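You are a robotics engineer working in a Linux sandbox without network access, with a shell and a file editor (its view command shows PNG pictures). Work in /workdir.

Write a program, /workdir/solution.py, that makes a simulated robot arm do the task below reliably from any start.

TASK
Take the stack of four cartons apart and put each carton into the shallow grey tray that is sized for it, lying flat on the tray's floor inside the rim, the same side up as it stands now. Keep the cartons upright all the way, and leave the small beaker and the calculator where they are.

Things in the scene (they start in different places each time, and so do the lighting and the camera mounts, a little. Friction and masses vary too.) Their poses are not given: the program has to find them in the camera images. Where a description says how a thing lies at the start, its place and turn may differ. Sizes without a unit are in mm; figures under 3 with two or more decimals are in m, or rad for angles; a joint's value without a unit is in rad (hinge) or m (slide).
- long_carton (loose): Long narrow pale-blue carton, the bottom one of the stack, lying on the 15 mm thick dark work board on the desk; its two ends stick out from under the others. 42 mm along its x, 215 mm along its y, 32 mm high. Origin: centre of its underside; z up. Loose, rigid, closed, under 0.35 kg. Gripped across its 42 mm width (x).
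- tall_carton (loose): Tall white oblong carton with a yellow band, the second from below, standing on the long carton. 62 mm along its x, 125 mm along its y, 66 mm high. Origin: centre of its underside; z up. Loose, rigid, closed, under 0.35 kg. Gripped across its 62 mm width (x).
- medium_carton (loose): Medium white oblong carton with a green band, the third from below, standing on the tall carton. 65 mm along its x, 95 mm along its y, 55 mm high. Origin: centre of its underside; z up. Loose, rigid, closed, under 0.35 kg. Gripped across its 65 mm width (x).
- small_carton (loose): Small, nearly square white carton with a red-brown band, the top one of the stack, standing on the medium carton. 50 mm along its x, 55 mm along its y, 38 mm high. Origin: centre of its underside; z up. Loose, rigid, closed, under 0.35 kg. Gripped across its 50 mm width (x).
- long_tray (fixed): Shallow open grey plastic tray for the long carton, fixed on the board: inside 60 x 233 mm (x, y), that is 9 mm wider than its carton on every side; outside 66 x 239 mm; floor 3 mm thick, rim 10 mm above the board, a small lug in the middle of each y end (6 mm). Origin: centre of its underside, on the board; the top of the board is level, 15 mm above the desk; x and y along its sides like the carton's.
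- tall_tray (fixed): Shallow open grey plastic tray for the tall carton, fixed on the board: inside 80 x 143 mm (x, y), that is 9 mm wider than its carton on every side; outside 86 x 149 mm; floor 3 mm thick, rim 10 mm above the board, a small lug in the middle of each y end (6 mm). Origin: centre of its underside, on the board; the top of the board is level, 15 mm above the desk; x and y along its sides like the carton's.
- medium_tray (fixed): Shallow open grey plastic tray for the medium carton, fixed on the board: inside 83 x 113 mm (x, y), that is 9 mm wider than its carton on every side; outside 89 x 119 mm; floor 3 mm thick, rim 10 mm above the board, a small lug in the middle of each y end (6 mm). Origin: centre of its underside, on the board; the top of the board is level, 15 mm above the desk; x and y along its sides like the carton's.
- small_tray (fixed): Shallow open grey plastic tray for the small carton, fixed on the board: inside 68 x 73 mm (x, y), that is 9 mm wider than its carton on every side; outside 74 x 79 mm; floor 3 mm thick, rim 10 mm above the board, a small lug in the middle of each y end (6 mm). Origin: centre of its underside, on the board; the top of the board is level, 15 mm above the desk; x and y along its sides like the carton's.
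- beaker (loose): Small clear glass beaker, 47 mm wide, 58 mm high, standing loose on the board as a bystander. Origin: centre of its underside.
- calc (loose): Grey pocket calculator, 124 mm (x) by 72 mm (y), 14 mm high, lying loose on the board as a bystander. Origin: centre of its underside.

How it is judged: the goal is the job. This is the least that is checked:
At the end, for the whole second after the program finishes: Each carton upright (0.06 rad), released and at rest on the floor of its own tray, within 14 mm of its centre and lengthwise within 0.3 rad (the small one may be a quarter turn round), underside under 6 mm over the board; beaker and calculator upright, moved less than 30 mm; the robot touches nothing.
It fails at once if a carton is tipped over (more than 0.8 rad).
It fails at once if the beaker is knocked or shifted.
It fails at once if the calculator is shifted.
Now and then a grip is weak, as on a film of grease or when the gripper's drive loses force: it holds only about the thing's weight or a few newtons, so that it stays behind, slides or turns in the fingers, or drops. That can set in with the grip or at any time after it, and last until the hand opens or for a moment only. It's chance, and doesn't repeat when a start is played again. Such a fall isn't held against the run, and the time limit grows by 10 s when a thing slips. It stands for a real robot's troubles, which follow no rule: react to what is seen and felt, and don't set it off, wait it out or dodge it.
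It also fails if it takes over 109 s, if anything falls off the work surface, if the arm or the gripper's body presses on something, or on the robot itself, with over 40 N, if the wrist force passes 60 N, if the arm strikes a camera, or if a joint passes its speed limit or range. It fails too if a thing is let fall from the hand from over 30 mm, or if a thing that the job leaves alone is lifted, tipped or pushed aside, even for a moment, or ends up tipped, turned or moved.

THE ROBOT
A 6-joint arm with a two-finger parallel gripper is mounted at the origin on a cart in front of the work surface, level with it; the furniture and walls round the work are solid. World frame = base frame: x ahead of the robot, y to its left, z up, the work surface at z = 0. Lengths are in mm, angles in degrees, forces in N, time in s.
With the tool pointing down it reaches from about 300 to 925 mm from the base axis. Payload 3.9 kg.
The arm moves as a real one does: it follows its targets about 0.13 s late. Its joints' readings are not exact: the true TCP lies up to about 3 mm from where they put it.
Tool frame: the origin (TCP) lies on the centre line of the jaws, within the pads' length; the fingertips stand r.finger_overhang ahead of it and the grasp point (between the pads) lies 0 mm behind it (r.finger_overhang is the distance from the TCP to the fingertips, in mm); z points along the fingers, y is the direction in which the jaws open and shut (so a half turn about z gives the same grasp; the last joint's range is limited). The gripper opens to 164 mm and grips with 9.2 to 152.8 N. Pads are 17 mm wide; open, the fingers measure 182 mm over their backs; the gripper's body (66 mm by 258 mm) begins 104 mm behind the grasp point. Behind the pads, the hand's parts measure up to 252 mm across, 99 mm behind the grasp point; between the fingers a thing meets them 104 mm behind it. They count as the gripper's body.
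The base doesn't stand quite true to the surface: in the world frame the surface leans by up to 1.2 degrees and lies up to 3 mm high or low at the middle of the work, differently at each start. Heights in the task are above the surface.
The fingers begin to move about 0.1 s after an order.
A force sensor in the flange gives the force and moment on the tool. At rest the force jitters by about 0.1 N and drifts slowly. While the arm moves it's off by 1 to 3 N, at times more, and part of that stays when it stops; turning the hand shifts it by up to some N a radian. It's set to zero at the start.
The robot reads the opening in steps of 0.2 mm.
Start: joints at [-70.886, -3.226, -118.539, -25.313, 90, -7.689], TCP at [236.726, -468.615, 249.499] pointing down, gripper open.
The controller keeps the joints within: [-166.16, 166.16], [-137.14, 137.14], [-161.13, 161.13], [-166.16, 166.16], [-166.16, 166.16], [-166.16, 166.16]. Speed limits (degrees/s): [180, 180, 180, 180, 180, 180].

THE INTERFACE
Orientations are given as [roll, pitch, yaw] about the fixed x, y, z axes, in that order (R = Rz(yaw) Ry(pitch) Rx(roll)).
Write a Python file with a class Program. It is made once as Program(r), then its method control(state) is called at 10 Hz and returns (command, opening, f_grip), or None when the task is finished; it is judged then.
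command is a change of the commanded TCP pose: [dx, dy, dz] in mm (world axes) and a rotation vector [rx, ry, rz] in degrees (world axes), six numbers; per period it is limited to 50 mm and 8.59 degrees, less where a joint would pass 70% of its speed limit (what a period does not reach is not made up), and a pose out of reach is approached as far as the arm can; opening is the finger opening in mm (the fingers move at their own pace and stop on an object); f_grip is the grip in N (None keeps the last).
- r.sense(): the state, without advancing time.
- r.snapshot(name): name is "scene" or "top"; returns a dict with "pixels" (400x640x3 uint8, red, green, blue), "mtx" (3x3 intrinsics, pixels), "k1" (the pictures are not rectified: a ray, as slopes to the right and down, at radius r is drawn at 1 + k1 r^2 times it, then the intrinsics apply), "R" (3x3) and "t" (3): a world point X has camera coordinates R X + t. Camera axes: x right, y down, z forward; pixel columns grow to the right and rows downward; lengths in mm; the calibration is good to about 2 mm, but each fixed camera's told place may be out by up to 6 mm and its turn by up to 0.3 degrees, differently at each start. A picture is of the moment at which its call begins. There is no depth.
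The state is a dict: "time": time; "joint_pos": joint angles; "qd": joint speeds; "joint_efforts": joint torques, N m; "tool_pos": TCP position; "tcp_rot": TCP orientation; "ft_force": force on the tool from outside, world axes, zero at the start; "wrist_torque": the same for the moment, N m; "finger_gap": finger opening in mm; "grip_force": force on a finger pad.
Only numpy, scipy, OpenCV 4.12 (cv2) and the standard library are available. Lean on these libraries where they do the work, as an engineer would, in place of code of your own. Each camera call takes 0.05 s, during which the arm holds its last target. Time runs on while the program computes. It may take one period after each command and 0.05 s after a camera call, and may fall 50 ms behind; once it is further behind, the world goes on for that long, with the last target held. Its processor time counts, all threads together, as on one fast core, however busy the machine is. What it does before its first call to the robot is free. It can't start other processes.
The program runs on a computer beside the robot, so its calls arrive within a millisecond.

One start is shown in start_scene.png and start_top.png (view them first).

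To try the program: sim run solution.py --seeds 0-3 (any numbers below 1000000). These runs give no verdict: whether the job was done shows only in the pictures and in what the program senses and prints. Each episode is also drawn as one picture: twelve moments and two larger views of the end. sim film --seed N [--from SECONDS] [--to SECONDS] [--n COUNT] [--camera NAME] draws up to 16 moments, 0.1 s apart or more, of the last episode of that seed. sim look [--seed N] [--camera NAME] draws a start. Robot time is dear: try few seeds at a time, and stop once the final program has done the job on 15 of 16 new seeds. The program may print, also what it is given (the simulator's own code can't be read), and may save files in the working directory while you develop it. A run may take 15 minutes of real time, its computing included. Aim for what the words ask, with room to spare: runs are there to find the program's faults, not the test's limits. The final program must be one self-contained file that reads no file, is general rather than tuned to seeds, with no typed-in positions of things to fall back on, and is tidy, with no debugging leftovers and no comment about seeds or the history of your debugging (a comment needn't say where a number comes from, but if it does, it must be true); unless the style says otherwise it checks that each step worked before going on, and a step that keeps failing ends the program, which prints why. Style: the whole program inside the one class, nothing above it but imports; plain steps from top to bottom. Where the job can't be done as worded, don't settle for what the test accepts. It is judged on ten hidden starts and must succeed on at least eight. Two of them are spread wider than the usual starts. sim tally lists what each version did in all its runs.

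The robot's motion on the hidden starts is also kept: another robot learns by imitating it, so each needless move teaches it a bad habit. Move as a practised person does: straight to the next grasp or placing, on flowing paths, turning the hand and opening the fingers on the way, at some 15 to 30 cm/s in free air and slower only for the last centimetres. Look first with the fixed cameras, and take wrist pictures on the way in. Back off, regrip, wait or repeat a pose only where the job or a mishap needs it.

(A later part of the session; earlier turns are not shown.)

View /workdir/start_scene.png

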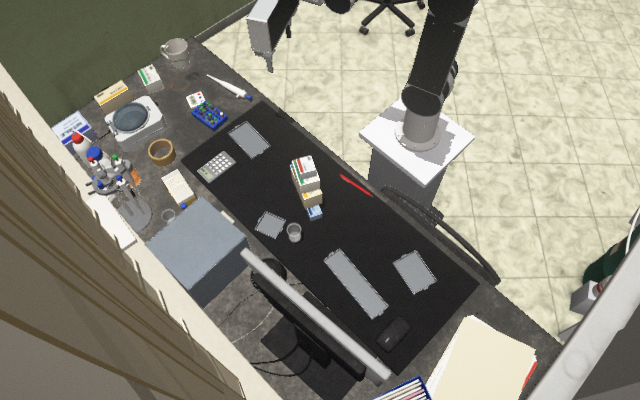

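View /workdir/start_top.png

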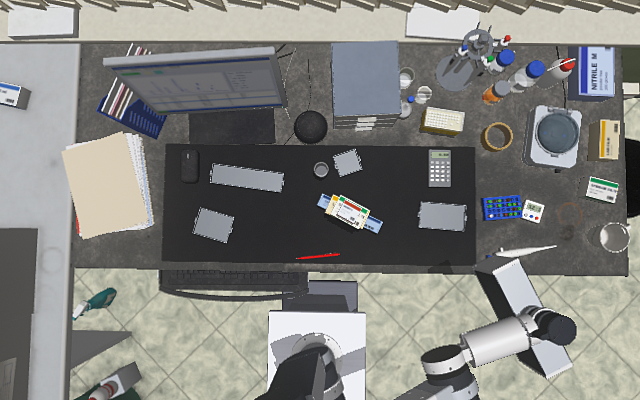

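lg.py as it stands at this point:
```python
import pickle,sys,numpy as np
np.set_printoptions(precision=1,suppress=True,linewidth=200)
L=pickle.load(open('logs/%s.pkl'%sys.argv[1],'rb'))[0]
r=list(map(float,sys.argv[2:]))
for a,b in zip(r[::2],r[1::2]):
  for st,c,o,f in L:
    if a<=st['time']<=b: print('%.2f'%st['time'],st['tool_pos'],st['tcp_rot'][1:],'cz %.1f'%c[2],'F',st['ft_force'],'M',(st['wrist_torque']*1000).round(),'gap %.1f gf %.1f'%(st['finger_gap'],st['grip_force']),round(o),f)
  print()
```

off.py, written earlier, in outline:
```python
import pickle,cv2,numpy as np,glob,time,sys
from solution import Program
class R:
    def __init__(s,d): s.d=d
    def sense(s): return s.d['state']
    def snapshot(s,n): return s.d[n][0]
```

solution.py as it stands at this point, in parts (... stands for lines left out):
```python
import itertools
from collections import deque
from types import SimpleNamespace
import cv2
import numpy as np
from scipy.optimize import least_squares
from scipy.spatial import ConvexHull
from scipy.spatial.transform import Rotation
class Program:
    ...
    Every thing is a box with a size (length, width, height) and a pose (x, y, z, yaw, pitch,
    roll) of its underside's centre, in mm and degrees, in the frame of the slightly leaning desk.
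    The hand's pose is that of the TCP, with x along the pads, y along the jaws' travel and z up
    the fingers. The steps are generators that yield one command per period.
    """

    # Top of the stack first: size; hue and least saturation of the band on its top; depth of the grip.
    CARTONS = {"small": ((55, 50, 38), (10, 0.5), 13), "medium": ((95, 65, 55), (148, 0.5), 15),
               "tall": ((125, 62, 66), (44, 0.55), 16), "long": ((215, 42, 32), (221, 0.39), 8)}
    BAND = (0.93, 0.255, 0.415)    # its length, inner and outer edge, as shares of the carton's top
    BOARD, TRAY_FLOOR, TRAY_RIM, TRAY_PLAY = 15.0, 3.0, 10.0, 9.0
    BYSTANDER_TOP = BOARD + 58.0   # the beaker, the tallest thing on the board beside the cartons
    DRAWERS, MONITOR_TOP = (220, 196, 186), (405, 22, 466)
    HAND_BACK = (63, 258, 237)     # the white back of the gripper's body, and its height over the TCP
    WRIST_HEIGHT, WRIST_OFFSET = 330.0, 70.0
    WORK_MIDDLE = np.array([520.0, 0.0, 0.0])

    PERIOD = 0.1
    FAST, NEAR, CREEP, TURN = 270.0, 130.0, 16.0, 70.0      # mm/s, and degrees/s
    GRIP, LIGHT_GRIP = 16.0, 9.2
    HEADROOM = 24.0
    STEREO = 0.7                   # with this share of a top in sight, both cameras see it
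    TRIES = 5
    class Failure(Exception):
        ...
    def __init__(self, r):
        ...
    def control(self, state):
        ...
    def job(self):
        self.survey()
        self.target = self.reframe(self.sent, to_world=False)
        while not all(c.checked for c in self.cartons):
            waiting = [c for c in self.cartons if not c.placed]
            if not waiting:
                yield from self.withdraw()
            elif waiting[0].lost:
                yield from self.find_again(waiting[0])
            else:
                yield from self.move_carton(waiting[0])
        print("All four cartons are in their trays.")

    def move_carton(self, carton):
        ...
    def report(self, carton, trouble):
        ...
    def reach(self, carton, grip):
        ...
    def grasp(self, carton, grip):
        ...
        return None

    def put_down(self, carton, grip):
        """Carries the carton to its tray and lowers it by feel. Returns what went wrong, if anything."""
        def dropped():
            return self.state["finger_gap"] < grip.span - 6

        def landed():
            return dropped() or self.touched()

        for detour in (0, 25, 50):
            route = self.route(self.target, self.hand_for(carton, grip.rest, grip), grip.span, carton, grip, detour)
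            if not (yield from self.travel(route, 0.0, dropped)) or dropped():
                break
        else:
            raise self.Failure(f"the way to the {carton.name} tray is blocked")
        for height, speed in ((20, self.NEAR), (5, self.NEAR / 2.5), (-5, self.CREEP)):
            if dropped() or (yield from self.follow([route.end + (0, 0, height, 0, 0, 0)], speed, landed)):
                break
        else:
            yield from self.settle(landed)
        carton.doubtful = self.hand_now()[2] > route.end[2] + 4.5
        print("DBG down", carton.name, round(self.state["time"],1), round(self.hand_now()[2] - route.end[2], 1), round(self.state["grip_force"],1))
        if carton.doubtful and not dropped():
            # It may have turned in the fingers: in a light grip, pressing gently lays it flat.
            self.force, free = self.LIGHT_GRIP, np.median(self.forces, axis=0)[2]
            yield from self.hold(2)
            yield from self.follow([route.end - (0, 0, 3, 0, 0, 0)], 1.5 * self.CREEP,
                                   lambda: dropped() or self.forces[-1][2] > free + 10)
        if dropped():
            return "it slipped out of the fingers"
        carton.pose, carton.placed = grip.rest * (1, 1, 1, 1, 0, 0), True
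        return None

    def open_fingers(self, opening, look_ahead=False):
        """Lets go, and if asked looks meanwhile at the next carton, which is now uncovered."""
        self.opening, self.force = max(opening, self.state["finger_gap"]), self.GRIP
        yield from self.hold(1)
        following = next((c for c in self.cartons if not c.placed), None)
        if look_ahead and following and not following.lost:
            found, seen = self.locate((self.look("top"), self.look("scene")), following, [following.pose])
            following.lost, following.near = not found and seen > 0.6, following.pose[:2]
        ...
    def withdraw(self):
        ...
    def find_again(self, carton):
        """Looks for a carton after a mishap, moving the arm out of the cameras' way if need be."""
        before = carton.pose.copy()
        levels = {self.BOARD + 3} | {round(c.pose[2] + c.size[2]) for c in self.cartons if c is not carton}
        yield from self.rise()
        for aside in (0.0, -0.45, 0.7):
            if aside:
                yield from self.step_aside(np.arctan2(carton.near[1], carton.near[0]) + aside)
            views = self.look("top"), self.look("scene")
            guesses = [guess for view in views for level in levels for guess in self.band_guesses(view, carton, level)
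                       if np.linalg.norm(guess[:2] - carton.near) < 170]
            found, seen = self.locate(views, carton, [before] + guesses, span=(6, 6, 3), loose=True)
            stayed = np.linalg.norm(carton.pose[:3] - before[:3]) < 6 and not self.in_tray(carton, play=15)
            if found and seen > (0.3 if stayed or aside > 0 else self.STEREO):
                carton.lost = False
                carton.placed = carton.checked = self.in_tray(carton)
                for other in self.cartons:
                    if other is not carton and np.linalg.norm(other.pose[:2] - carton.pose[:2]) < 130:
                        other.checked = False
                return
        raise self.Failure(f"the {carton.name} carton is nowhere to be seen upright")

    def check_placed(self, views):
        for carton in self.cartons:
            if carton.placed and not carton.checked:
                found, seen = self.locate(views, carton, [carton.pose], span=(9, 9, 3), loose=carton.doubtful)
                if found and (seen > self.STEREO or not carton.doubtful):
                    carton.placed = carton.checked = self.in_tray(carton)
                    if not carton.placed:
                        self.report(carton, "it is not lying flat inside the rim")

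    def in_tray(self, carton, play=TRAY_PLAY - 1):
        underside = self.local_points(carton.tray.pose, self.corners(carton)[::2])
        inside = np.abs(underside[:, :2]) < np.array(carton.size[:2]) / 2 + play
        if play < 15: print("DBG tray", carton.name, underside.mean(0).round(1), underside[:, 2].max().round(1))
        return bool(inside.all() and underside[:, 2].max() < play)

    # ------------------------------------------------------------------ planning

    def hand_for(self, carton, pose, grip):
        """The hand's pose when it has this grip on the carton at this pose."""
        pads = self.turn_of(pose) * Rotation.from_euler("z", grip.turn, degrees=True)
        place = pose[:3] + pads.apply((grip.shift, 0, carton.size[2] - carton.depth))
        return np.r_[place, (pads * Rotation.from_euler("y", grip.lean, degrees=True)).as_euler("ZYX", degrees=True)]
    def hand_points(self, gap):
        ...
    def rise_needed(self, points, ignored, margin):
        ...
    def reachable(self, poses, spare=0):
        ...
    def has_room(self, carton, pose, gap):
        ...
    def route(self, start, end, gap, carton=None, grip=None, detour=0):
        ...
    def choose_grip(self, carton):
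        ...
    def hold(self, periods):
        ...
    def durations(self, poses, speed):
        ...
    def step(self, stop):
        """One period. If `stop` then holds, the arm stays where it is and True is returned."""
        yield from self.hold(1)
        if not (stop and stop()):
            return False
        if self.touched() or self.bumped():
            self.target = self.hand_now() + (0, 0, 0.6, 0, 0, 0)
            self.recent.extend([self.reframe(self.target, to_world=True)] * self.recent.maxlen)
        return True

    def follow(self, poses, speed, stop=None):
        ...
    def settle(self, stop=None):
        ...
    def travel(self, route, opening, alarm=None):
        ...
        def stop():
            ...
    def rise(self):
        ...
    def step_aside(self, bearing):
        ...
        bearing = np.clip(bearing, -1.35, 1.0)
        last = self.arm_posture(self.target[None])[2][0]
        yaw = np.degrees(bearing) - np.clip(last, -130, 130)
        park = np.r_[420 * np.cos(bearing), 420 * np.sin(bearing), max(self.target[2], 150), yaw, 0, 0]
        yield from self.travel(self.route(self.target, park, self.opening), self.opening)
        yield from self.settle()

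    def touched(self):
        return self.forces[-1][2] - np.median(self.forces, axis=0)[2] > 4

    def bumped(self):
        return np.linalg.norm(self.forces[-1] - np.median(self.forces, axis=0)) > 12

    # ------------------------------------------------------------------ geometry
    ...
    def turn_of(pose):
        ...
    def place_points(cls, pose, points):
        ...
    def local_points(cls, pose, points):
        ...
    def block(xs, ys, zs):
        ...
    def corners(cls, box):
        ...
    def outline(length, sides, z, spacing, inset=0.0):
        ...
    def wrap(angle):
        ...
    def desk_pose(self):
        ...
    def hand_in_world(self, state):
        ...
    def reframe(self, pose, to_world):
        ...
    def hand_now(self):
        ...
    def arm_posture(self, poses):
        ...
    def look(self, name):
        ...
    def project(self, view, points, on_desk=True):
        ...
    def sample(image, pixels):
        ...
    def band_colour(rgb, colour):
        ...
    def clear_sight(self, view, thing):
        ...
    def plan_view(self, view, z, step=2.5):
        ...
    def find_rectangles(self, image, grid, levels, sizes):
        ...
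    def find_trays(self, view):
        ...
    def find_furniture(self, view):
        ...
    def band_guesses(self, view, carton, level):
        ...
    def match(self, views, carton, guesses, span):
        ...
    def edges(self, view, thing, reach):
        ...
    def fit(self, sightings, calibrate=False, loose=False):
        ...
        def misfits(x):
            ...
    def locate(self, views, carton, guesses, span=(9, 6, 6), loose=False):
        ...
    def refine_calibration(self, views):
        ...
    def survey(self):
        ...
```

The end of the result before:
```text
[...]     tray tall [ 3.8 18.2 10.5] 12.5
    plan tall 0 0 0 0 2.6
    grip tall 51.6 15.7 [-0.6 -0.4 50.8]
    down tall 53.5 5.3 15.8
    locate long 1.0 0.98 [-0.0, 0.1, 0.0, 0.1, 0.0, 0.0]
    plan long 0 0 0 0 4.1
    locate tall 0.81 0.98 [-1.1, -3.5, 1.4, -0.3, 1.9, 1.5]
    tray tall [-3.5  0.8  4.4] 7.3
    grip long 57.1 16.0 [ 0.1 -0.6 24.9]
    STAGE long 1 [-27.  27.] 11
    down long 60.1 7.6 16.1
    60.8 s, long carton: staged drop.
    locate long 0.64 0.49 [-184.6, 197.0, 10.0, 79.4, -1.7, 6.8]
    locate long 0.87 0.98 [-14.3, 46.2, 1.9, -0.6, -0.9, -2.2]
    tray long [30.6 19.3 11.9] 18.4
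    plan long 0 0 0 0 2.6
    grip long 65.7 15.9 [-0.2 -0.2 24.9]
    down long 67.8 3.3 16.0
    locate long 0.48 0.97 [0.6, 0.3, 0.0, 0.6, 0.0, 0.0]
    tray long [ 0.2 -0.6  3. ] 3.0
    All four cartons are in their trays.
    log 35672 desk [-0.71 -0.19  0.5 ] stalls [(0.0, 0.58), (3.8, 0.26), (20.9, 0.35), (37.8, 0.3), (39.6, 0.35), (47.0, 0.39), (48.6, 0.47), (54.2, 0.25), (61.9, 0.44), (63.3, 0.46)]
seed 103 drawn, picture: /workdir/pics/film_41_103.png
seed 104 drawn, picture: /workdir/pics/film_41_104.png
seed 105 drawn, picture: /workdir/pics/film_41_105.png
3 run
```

```bash
cd /workdir; python3 lg.py 12834 30.8 32.2 46.2 47.3; python3 lg.py 35672 19.3 20.1 36.1 36.9; cat > t.py <<'E'
from off import *
from types import SimpleNamespace as NS
L,P,cam,desk,cs=pickle.load(open('logs/12834.pkl','rb'))
p=Program(R({'state':L[0][0]}));p.cameras=cam;p.desk=desk;p.cartons=[NS(**c) for c in cs];c=p.cartons[2];p.board_grey=45
O=[]
for i in range(len(P)-8,len(P),2):
    vs=[NS(**v) for n,st,v in P[i:i+2]];print(P[i][1]['time']);p.locate(vs,c,[c.pose],(3,3,3),True);print(c.pose,c.tray.pose)
    row=[]
    for v in vs:
        x,y=(p.project(v,c.pose[None,:3]+[0,0,40])[0]*7).astype(int);row.append(draw(p,v,[p.edges(v,c,2)],7)[y-250:y+250,x-250:x+250])
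    O.append(np.vstack(row))
cv2.imwrite('a.png',np.hstack(O))
E
python3 t.py
```

View /workdir/a.png

```text
30.82 [ 494.1 -264.1   97.9] [  -0.1 -107.9] cz 79.0 F [-0.8 -1.  -2.7] M [ 14. -26.  27.] gap 61.8 gf 15.9 0 16.0
30.93 [ 493.9 -264.    89. ] [  -0.1 -107.9] cz 74.9 F [-0.7 -0.6 -3.3] M [ -4. -43.  13.] gap 61.8 gf 15.9 0 16.0
31.02 [ 493.5 -263.8   81.8] [  -0.1 -107.9] cz 71.7 F [-0.8 -1.7 -2.3] M [ 23. -19.  21.] gap 61.8 gf 15.9 0 16.0
31.12 [ 493.3 -263.7   76.9] [  -0.1 -107.9] cz 69.4 F [-1.3 -1.2 -3.1] M [  0. -43.  30.] gap 61.8 gf 15.9 0 16.0
31.23 [ 493.2 -263.6   73.3] [  -0.1 -107.9] cz 68.0 F [-0.8 -1.3 -2.5] M [  7. -39.  27.] gap 61.8 gf 15.9 0 16.0
31.32 [ 494.  -264.2   71.9] [  -0.1 -107.9] cz 72.5 F [-2.9  2.8 13.9] M [1284. 1184.   26.] gap 61.8 gf 15.9 0 9.2
31.43 [ 494.5 -264.4   71.2] [  -0.1 -107.9] cz 72.5 F [-1.3  1.8  9.1] M [914. 404.  10.] gap 61.8 gf 9.2 0 9.2
31.52 [ 493.7 -264.1   71.3] [  -0.1 -107.9] cz 71.9 F [-0.6 -0.8 -1.9] M [ 40. -53.  22.] gap 61.8 gf 9.2 0 9.2
31.62 [ 493.3 -263.9   71.5] [  -0.1 -107.9] cz 70.8 F [-0.8 -1.4 -2.3] M [ 15. -17.  26.] gap 61.8 gf 9.2 0 9.2
31.73 [ 493.4 -264.1   71.6] [  -0.2 -107.9] cz 69.1 F [-0.8 -1.3 -2.6] M [  8. -36.  19.] gap 61.8 gf 9.2 0 9.2
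31.82 [ 493.7 -264.3   71.5] [  -0.2 -107.9] cz 66.9 F [-0.3 -1.3 -2. ] M [ 15. -33.  23.] gap 61.8 gf 9.2 0 9.2
31.93 [ 494.5 -264.9   71.1] [  -0.2 -107.9] cz 71.7 F [-4.1  2.1 10.2] M [ 899. 1438.  -16.] gap 62.1 gf 9.3 76 16.0
32.02 [ 495.1 -265.3   70.9] [  -0.3 -107.9] cz 71.7 F [-5.6  3.5 16.1] M [1373. 2021.  -29.] gap 61.8 gf 16.1 76 16.0

46.23 [620.4 258.6  51.1] [  0.2 -88.2] cz 43.9 F [-0.5 -0.6 -0.8] M [ 31. -22.  13.] gap 41.9 gf 16.0 0 16.0
46.33 [620.4 258.7  47.7] [  0.2 -88.2] cz 42.4 F [-0.3 -0.6 -0.7] M [ 11. -33.  19.] gap 41.9 gf 16.0 0 16.0
46.43 [620.3 258.7  45.1] [  0.2 -88.2] cz 41.0 F [-0.2 -0.7 -1.1] M [ 22. -12.   3.] gap 41.9 gf 16.0 0 16.0
46.53 [620.4 258.7  43.6] [  0.2 -88.2] cz 39.6 F [-1.4 -1.2  1.6] M [-30. 245.  18.] gap 41.9 gf 16.0 0 16.0
46.63 [620.5 258.8  42.2] [  0.3 -88.2] cz 38.1 F [-1.3 -0.9  2.1] M [  9. 163.  17.] gap 41.9 gf 16.0 0 16.0
46.73 [620.5 258.8  40.7] [  0.2 -88.2] cz 37.1 F [-0.8 -0.9  2. ] M [ 2. 11. 14.] gap 41.9 gf 16.0 0 16.0
46.83 [620.5 258.8  39.3] [  0.2 -88.2] cz 36.4 F [ 0.3 -0.3  1.9] M [  22. -154.   -9.] gap 41.9 gf 16.0 0 16.0
46.93 [620.7 258.8  38.4] [  0.2 -88.2] cz 39.0 F [-1.2 -1.1  7.8] M [-81. 443.   8.] gap 41.9 gf 18.7 56 16.0
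47.03 [621.  258.8  38.1] [  0.2 -88.2] cz 39.0 F [4.3 0.2 0.6] M [  221. -1297.     4.] gap 41.9 gf 17.6 56 16.0
47.13 [620.8 258.6  38.5] [  0.2 -88.2] cz 39.0 F [-1.5  0.5  8.4] M [ 192. 1119.   16.] gap 45.1 gf 15.2 56 16.0
47.23 [619.8 258.7  38.9] [  0.2 -88.2] cz 41.9 F [-32.   -7.8  33.1] M [-2030.  7728.  -179.] gap 51.2 gf 16.4 56 16.0

19.44 [ 497.6 -418.    46.6] [ 0.8 97.9] cz 48.9 F [-2.5 -7.6  1.3] M [ 373. -254.  -50.] gap 50.3 gf 15.8 0 16.0
19.54 [ 497.6 -418.1   46.6] [ 0.8 97.9] cz 55.1 F [-2.2 -8.   0.1] M [ 325. -344.  -31.] gap 49.9 gf 11.9 0 16.0
19.64 [ 496.6 -417.3   47.9] [ 0.6 97.9] cz 64.5 F [-3.1 -7.9 -1.5] M [ 299. -315.  -29.] gap 49.9 gf 1.9 0 16.0
19.74 [ 496.5 -417.1   53.5] [ 0.6 97.9] cz 77.0 F [-2.5 -7.6 -1.1] M [ 274. -338.  -46.] gap 49.9 gf 1.8 0 16.0
19.84 [ 496.8 -417.6   62.9] [ 0.7 97.9] cz 89.6 F [-2.  -7.7 -1.5] M [ 265. -350.  -56.] gap 49.9 gf 1.8 0 16.0
19.94 [ 497.2 -418.    74.8] [ 0.7 97.9] cz 102.1 F [-2.7 -7.6 -1.3] M [ 233. -344.  -15.] gap 49.9 gf 1.7 0 16.0
20.04 [ 497.3 -418.3   87.4] [ 0.7 97.9] cz 111.5 F [-2.9 -7.5 -0.1] M [ 259. -302.  -32.] gap 24.1 gf 0.0 64 16.0

36.19 [ 506.2 -411.2   43.4] [ 0.6 96. ] cz 45.7 F [-2.9 -8.2  1.1] M [ 259. -130.  -24.] gap 50.1 gf 15.9 0 16.0
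36.29 [ 506.2 -411.1   43.4] [ 0.6 96. ] cz 52.1 F [-2.6 -8.3 -0.9] M [ 222. -189.  -17.] gap 49.9 gf 5.1 0 16.0
36.39 [ 505.3 -410.4   44.9] [ 0.5 96. ] cz 61.7 F [-2.8 -7.8 -1.1] M [ 259. -169.  -27.] gap 49.9 gf 1.3 0 16.0
36.49 [ 505.1 -410.3   50.5] [ 0.4 96. ] cz 74.5 F [-3.3 -7.8 -0.9] M [ 234. -188.  -18.] gap 49.9 gf 1.3 0 16.0
36.59 [ 505.5 -410.7   60. ] [ 0.5 96. ] cz 87.3 F [-2.7 -7.8 -1.6] M [ 206. -165.  -31.] gap 49.9 gf 1.3 0 16.0
36.69 [ 505.7 -411.2   72.2] [ 0.5 96. ] cz 100.1 F [-3.4 -8.  -0.1] M [ 250. -259.   -1.] gap 48.6 gf 0.2 0 16.0
36.79 [ 505.8 -411.4   84.9] [ 0.6 96. ] cz 109.7 F [-2.8 -8.5 -0.1] M [ 244. -152.   -3.] gap 19.5 gf 0.0 64 16.0
36.89 [ 505.9 -411.6   97.4] [ 0.6 96. ] cz 116.1 F [-3.1 -8.4  0.3] M [ 208. -140.   -5.] gap 2.6 gf 0.0 64 16.0

39.775
DBG locate tall 1.0 1.0 [-0.4, 0.2, 0.1, -0.0, 0.0, -0.4]
[ 498.3 -264.4   21.3  252.3    0.1   -1.9] [ 503.4 -272.    15.    72.1    0.     0. ]
41.625
DBG locate tall 1.0 1.0 [-0.5, 0.2, 0.0, -0.0, -0.0, -0.4]
[ 497.9 -264.3   21.3  252.2    0.1   -2.3] [ 503.4 -272.    15.    72.1    0.     0. ]
44.2833
DBG locate tall 1.0 1.0 [-0.5, 0.1, 0.0, -0.0, -0.0, -0.4]
[ 497.4 -264.1   21.4  252.2    0.1   -2.8] [ 503.4 -272.    15.    72.1    0.     0. ]
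48.2833
DBG locate tall 1.0 1.0 [-0.2, 0.0, -0.1, -0.0, -0.0, -0.1]
[ 497.2 -264.1   21.3  252.2    0.    -2.9] [ 503.4 -272.    15.    72.1    0.     0. ]
```

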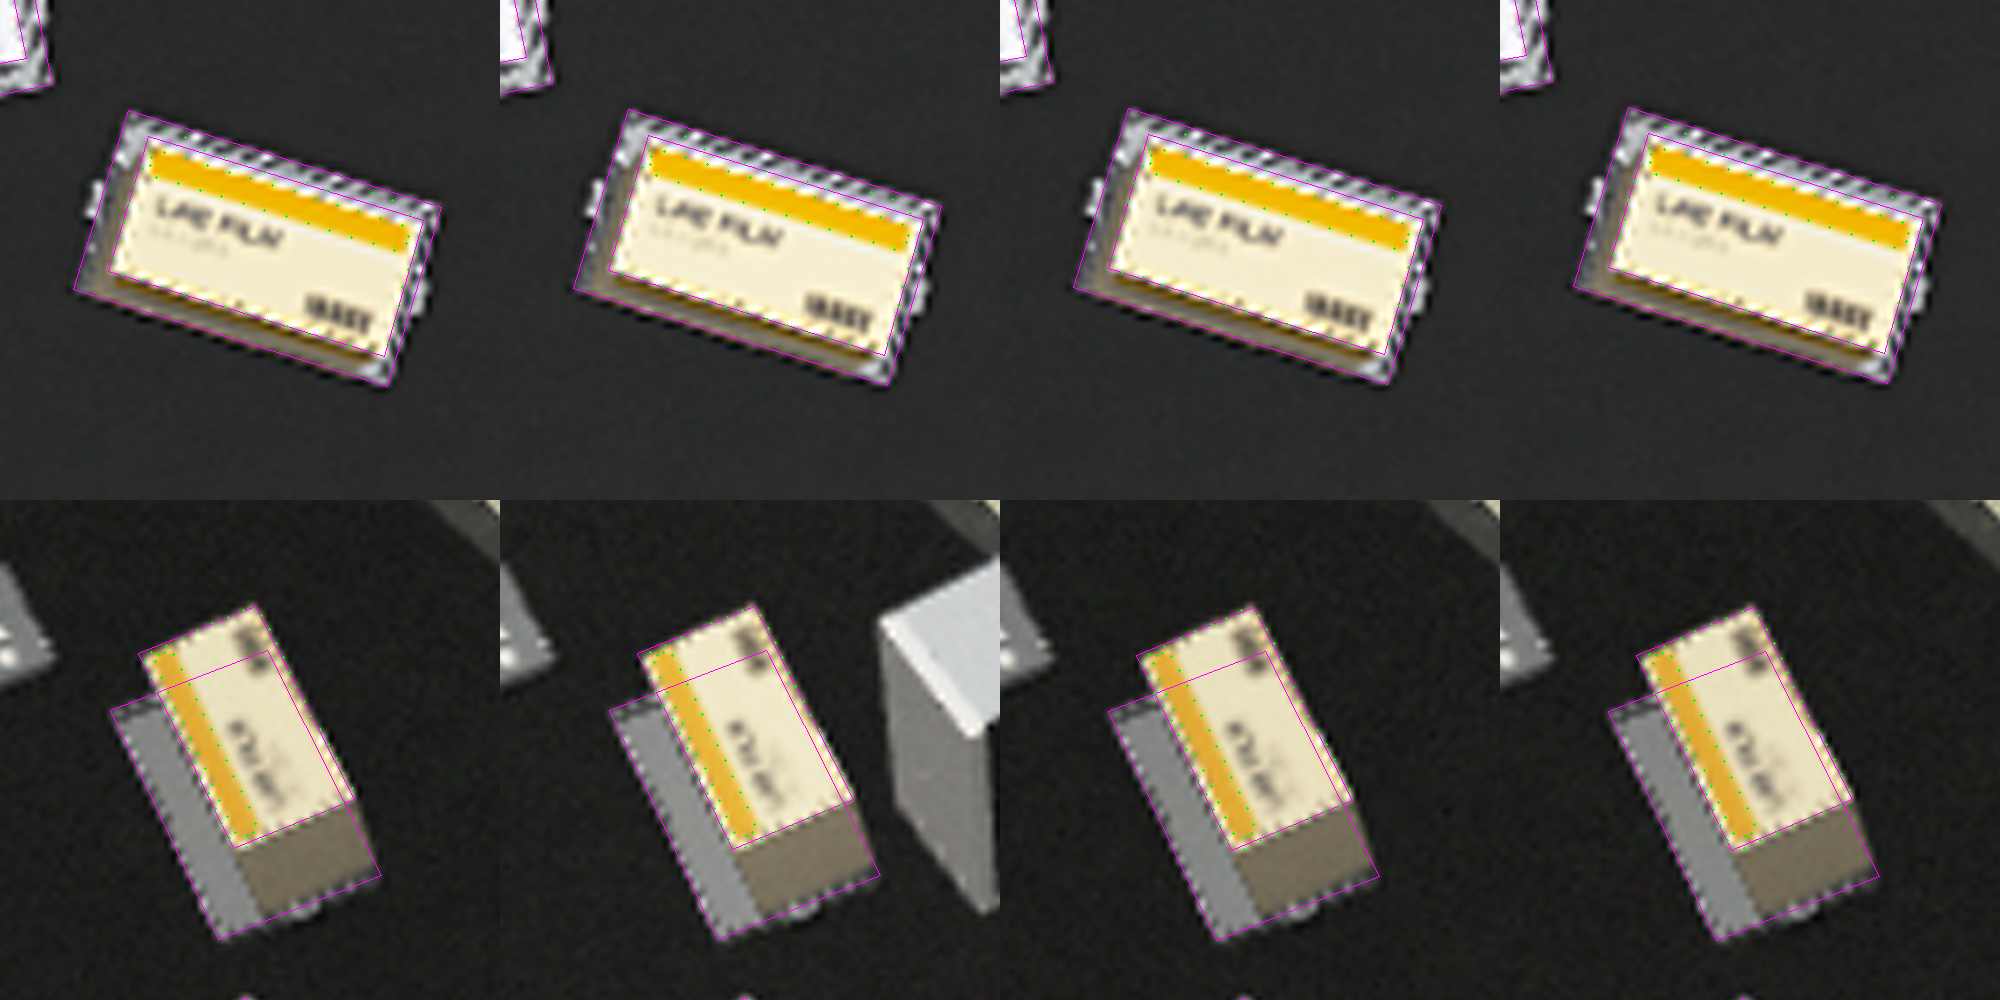

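```bash
cd /workdir; python3 - <<'E'
s=open('solution.py').read()
def rep(a,b,n=1):
    global s
    assert s.count(a)==n,(s.count(a),a)
    s=s.replace(a,b)
def between(a,b,new):
    global s
    i=s.index(a);j=s.index(b,i);s=s[:i]+new+s[j:]
rep("(10, 0.5), 13)","(10, 0.5), 11)");rep("(221, 0.39), 8)","(221, 0.39), 7)")
between("            waiting = [c","        print(\"All four",'''            lost = [c for c in self.cartons if c.lost]
            waiting = [c for c in self.cartons if not c.placed]
            if lost:
                yield from self.find_again(lost[0])
            elif waiting:
                yield from self.move_carton(waiting[0])
            else:
                yield from self.withdraw()
''')
between("        def landed():","        if dropped():\n            return \"it slipped",'''        for detour in (0, 25, 50):
            route = self.route(self.target, self.hand_for(carton, grip.rest, grip), grip.span, carton, grip, detour)
            if not (yield from self.travel(route, 0.0, dropped)) or dropped():
                break
        else:
            raise self.Failure(f"the way to the {carton.name} tray is blocked")

        # The last millimetres are felt finely, since a weak grip passes on little force.
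        for height, speed, force in ((18, self.NEAR, 4), (4, self.NEAR / 2.7, 4), (-4, self.CREEP, 2)):
            def landed():
                return dropped() or self.touched(force)

            if dropped() or (yield from self.follow([route.end + (0, 0, height, 0, 0, 0)], speed, landed)):
                break
        else:
            yield from self.settle(landed)
        early = self.hand_now()[2] > route.end[2] + 4.5
        print("DBG down", carton.name, round(self.state["time"],1), round(self.hand_now()[2] - route.end[2], 1), round(self.state["grip_force"],1), round(self.forces[-1][2] - np.median(self.forces, axis=0)[2],1))
        if early and not dropped():
            # It may have turned in the fingers: in a light grip, pressing gently lays it flat.
            self.force, free = self.LIGHT_GRIP, np.median(self.forces, axis=0)[2]
            yield from self.hold(1)
            yield from self.follow([route.end - (0, 0, 2, 0, 0, 0)], 1.5 * self.CREEP,
                                   lambda: dropped() or self.forces[-1][2] > free + 10)
        # After a mishap the carton's height in the hand is too roughly known to tell rim from floor.
        carton.doubtful = early and not carton.mishaps
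''')
rep('''        carton.pose, carton.placed = grip.rest * (1, 1, 1, 1, 0, 0), True
''','''        carton.pose, carton.placed = grip.rest * (1, 1, 1, 1, 0, 0), True
        self.target[2] = max(self.target[2], route.end[2])     # keeps the opening fingertips off the rim
''')
rep("def touched(self):\n        return self.forces[-1][2] - np.median(self.forces, axis=0)[2] > 4","def touched(self, force=4):\n        return self.forces[-1][2] - np.median(self.forces, axis=0)[2] > force")
rep("if self.touched() or self.bumped():","if self.touched(2) or self.bumped():")
between("    def in_tray","    # ------------------------------------------------------------------ planning",'''    def in_tray(self, carton, play):
        """Whether the underside is down on the tray's floor, with no corner more than `play` from its place."""
        underside = self.local_points(carton.tray.pose, self.corners(carton)[::2])
        inside = np.abs(underside[:, :2]) < np.array(carton.size[:2]) / 2 + play
        print("DBG tray", carton.name, underside.mean(0).round(1), underside[:, 2].max().round(1))
        return bool(inside.all() and underside[:, 2].mean() < self.TRAY_FLOOR + 2)

''')
rep("< 6 and not self.in_tray(carton, play=15)","< 6 and before[2] > self.BOARD - 1 and not at_tray")
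rep("and before[2] > self.BOARD - 1 and not at_tray","and not at_tray")
rep("        levels = {self.BOARD + 3}","        at_tray = np.linalg.norm(before[:2] - carton.tray.pose[:2]) < 20\n        levels = {self.BOARD + 3}")
rep("                carton.placed = carton.checked = self.in_tray(carton)\n                for other","                carton.placed = carton.checked = self.in_tray(carton, play=5.5)\n                for other")
rep("carton.placed = carton.checked = self.in_tray(carton)","carton.placed = carton.checked = self.in_tray(carton, play=5.5 if carton.doubtful else 7.5)")
rep("self.TRAY_RIM, TRAY" if 0 else "BOARD, TRAY_FLOOR, TRAY_RIM, TRAY_PLAY = 15.0, 3.0, 10.0, 9.0","BOARD, TRAY_FLOOR, TRAY_RIM = 15.0, 3.0, 10.0")
open('solution.py','w').write(s)
E
cat solution.py tail.py > dev.py; rm logs/*; sim run dev.py --seeds 200-211 > out.txt; cat > sm.sh <<'E'
sed 's/DBG //' $1 | grep -v "drawn" | awk '/^seed/{printf "\n%s",$0;next} /peaks/{sub(/.*limit\)/,"");print;next} /printed/{next} /^ *plan/{if($4!=0||$5!=0||$6!=0||$3%180)printf " [%s]",$0;next} /^ *grip/{if($4<15)printf " GRIP %s %s",$2,$4;next} /^ *locate/{if($4<0.75)printf " LOC %s %s %s",$2,$3,$4;next} /^ *down/{printf " | %s dz %s gf %s F %s",$2,$4,$5,$6;next} /^ *tray/{$1="";printf "%s",$0;next} {printf "\n%s",$0}'
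E
sh sm.sh out.txt
```

```text

seed 200: ran (27.61 s, 0.51 s of it while the program computed): {'wrist_N': 18.37, 'joint_speed': 0.34}
 | small dz 1.1 gf 16.0 F 12.6 small [-0.3 -1.8 3. ] 3.0 | medium dz 1.8 gf 16.0 F 12.5 [    plan tall 270 0 0 0 3.9] medium [ 0.4 -3. 3. ] 3.0 | tall dz 2.2 gf 16.0 F 17.1 tall [-1.8 -2.3 3. ] 3.0 | long dz 1.1 gf 16.0 F 16.0 long [-0.6 -1.7 3. ] 3.0
    All four cartons are in their trays.
    log 33235 desk [-0.44 -0.7  -0.11] stalls [(0.0, 0.66), (3.3, 0.25)]
seed 201: ran (27.54 s, 0.54 s of it while the program computed): {'wrist_N': 30.7, 'joint_speed': 0.33}
 | small dz -1.8 gf 16.0 F 2.8 small [2.9 0.3 3. ] 3.0 | medium dz 1.2 gf 15.9 F 2.8 medium [-1.7 -0.6 3. ] 3.0 | tall dz 0.1 gf 15.8 F 15.5 tall [-0. -0.4 3. ] 3.0 | long dz 2.5 gf 16.0 F 27.9 long [-1.6 -1.6 3. ] 3.0
    All four cartons are in their trays.
    log 30186 desk [-1.62  0.33  0.36] stalls [(0.0, 0.74)]
seed 202: ran (26.64 s, 0.54 s of it while the program computed): {'wrist_N': 28.24, 'joint_speed': 0.46}
 | small dz 3.1 gf 16.0 F 16.8 small [-0.7 -0.7 3. ] 3.0 | medium dz 4.4 gf 16.0 F 22.4 medium [-0.2 -1.1 3. ] 3.0 | tall dz 2.1 gf 15.9 F 25.9 tall [-1.3 -0.6 3. ] 3.0 | long dz -0.5 gf 16.0 F 15.8 long [-1.8 -0.2 3. ] 3.0
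    All four cartons are in their trays.
    log 28989 desk [-0.85  0.38  0.54] stalls [(0.0, 0.68)]
seed 203: ran (27.07 s, 0.68 s of it while the program computed): {'wrist_N': 25.92, 'joint_speed': 0.49}
 | small dz 1.6 gf 15.9 F 22.7 small [ 0.7 -0.9 3. ] 3.0 | medium dz -0.8 gf 15.9 F 12.0 medium [-0.7 -0.3 3. ] 3.0 | tall dz 1.3 gf 15.9 F 21.0 tall [-0.2 -0.4 3. ] 3.0 | long dz 2.7 gf 16.1 F 13.4 long [-0.1 1.6 3. ] 3.0
    All four cartons are in their trays.
    log 10087 desk [ 1.27  0.18 -0.38] stalls [(0.0, 0.74), (3.2, 0.27)]
seed 204: ran (27.74 s, 0.84 s of it while the program computed): {'wrist_N': 19.6, 'joint_speed': 0.28}
 | small dz 1.2 gf 16.0 F 12.9 small [-0.1 -0.5 3. ] 3.0 | medium dz 1.3 gf 16.0 F 16.1 medium [-2. -2.1 3. ] 3.0 | tall dz 1.8 gf 16.0 F 11.4 tall [-0.5 -0.4 3. ] 3.0 | long dz 2.4 gf 16.0 F 15.7 long [-1.2 -2.9 3. ] 3.0
    All four cartons are in their trays.
    log 11085 desk [0.86 0.28 0.42] stalls [(0.0, 0.92), (3.9, 0.26)]
seed 205: ran (29.52 s, 0.52 s of it while the program computed): {'wrist_N': 19.62, 'joint_speed': 0.24}
 | small dz 0.4 gf 16.0 F 15.9 small [ 2.2 -0.8 3. ] 3.0 | medium dz -0.3 gf 16.0 F 14.1 medium [-1.7 -1.3 3. ] 3.0 | tall dz -1.1 gf 15.8 F 15.1 tall [-1.6 -1.4 3. ] 3.0 | long dz -0.2 gf 16.0 F 17.6 long [-0.4 -1.5 3. ] 3.0
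    All four cartons are in their trays.
    log 13349 desk [2.43 0.45 0.24] stalls [(0.0, 0.63)]
seed 206: ran (28.02 s, 0.92 s of it while the program computed): {'wrist_N': 25.59, 'joint_speed': 0.24}
 | small dz 3.2 gf 16.0 F 15.7 small [-0.8 1.5 3. ] 3.0 | medium dz 2.0 gf 15.9 F 15.5 medium [0.1 0.9 3. ] 3.0 | tall dz -0.3 gf 15.9 F 14.0 tall [ 1.5 -0.1 3. ] 3.0 | long dz 0.5 gf 16.0 F 24.7 LOC long 0.46 0.66 long [ 0.8 -0.8 3. ] 3.0
    All four cartons are in their trays.
    log 26044 desk [-1.91 -0.13 -0.17] stalls [(0.0, 0.99), (3.9, 0.26)]
seed 207: ran (31.77 s, 0.67 s of it while the program computed): {'wrist_N': 20.18, 'joint_speed': 0.51}
 | small dz 177.4 gf 0.0 F 0.8
    3.9 s, small carton: it slipped out of the fingers. small [214.3 99.7 153.2] 154.7 | small dz 1.7 gf 16.0 F 10.0 small [ 1.3 -1.1 3. ] 3.0 | medium dz 3.0 gf 16.0 F 8.0 medium [-0.5 -1.8 3. ] 3.0 | tall dz 1.5 gf 15.9 F 11.2 tall [ 0.1 -0.6 3. ] 3.0 | long dz 1.7 gf 16.0 F 17.5 LOC long 0.5 0.65 long [-0.4 -1.9 3. ] 3.0
    All four cartons are in their trays.
    log 7720 desk [ 1.87  0.63 -0.08] stalls [(0.0, 0.48), (3.1, 0.27), (4.8, 0.32), (6.3, 0.33)]
seed 208: ran (31.3 s, 0.5 s of it while the program computed): {'wrist_N': 21.54, 'joint_speed': 0.23}
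 | small dz 2.6 gf 16.0 F 16.6 small [-0.9 -1.3 3. ] 3.0 | medium dz -0.8 gf 16.0 F 19.2 LOC medium 1.0 0.74 medium [0.8 0.3 3. ] 3.0 | tall dz 3.3 gf 16.0 F 15.6 tall [-0.3 -0.4 3. ] 3.0 | long dz 24.0 gf 0.0 F 0.6
    23.4 s, long carton: it slipped out of the fingers. long [-243.8 -23.1 2.5] 7.9 | long dz 3.8 gf 15.8 F 13.7 long [-0.1 -1. 3. ] 3.0
    All four cartons are in their trays.
    log 8530 desk [-0.35  0.86  0.32] stalls [(0.0, 0.56), (24.4, 0.34)]
seed 209: ran (31.01 s, 1.21 s of it while the program computed): {'wrist_N': 14.16, 'joint_speed': 0.39}
 | small dz 1.2 gf 16.0 F 16.9 small [-1.4 0.6 3. ] 3.0 | medium dz 1.0 gf 15.9 F 4.2 medium [-1.2 0.6 3. ] 3.0 | tall dz 1.7 gf 15.9 F 14.6 [    plan long 180 40 30 0 5.1] tall [-0.5 0.3 3. ] 3.0 | long dz 5.7 gf 40.0 F 2.9 long [-1.4 2.1 2.8] 3.8
    All four cartons are in their trays.
    log 7934 desk [ 0.54  0.72 -0.16] stalls [(0.0, 0.76), (27.2, 0.47)]
seed 210: ran (28.56 s, 0.56 s of it while the program computed): {'wrist_N': 35.54, 'joint_speed': 0.37}
 | small dz 0.4 gf 16.0 F 12.2 small [0.1 0.4 3. ] 3.0 | medium dz 2.4 gf 16.0 F 18.1 medium [-1.5 -1.6 3. ] 3.0 | tall dz 11.0 gf 16.0 F 35.8 tall [-2.5 -2.1 3.4] 4.4 | long dz 0.6 gf 16.0 F 33.5 long [-1.6 -0.5 3. ] 3.0
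    All four cartons are in their trays.
    log 28264 desk [-2.    0.48 -0.35] stalls [(0.0, 0.7), (3.3, 0.26)]
seed 211: ran (32.09 s, 0.59 s of it while the program computed): {'wrist_N': 24.47, 'joint_speed': 0.37}
 | small dz 2.4 gf 16.0 F 17.8 LOC medium 0.13 0.62 small [-2.4 0.2 3. ] 3.0 | medium dz 123.7 gf 0.0 F 0.5
    9.6 s, medium carton: it slipped out of the fingers. LOC medium 0.07 0.6 medium [-362.7 -142.3 97.6] 98.9 | medium dz 5.7 gf 16.0 F 4.2 medium [-2.2 -1.7 3. ] 3.0 | tall dz 1.9 gf 15.9 F 15.2 tall [-2.9 -0.7 3. ] 3.0 | long dz 0.1 gf 16.0 F 19.7 long [-1.2 -0. 3. ] 3.0
    All four cartons are in their trays.
    log 14901 desk [1.04 0.61 0.39] stalls [(0.0, 0.54), (2.9, 0.25), (10.6, 0.25), (12.0, 0.35)]
12 run
```

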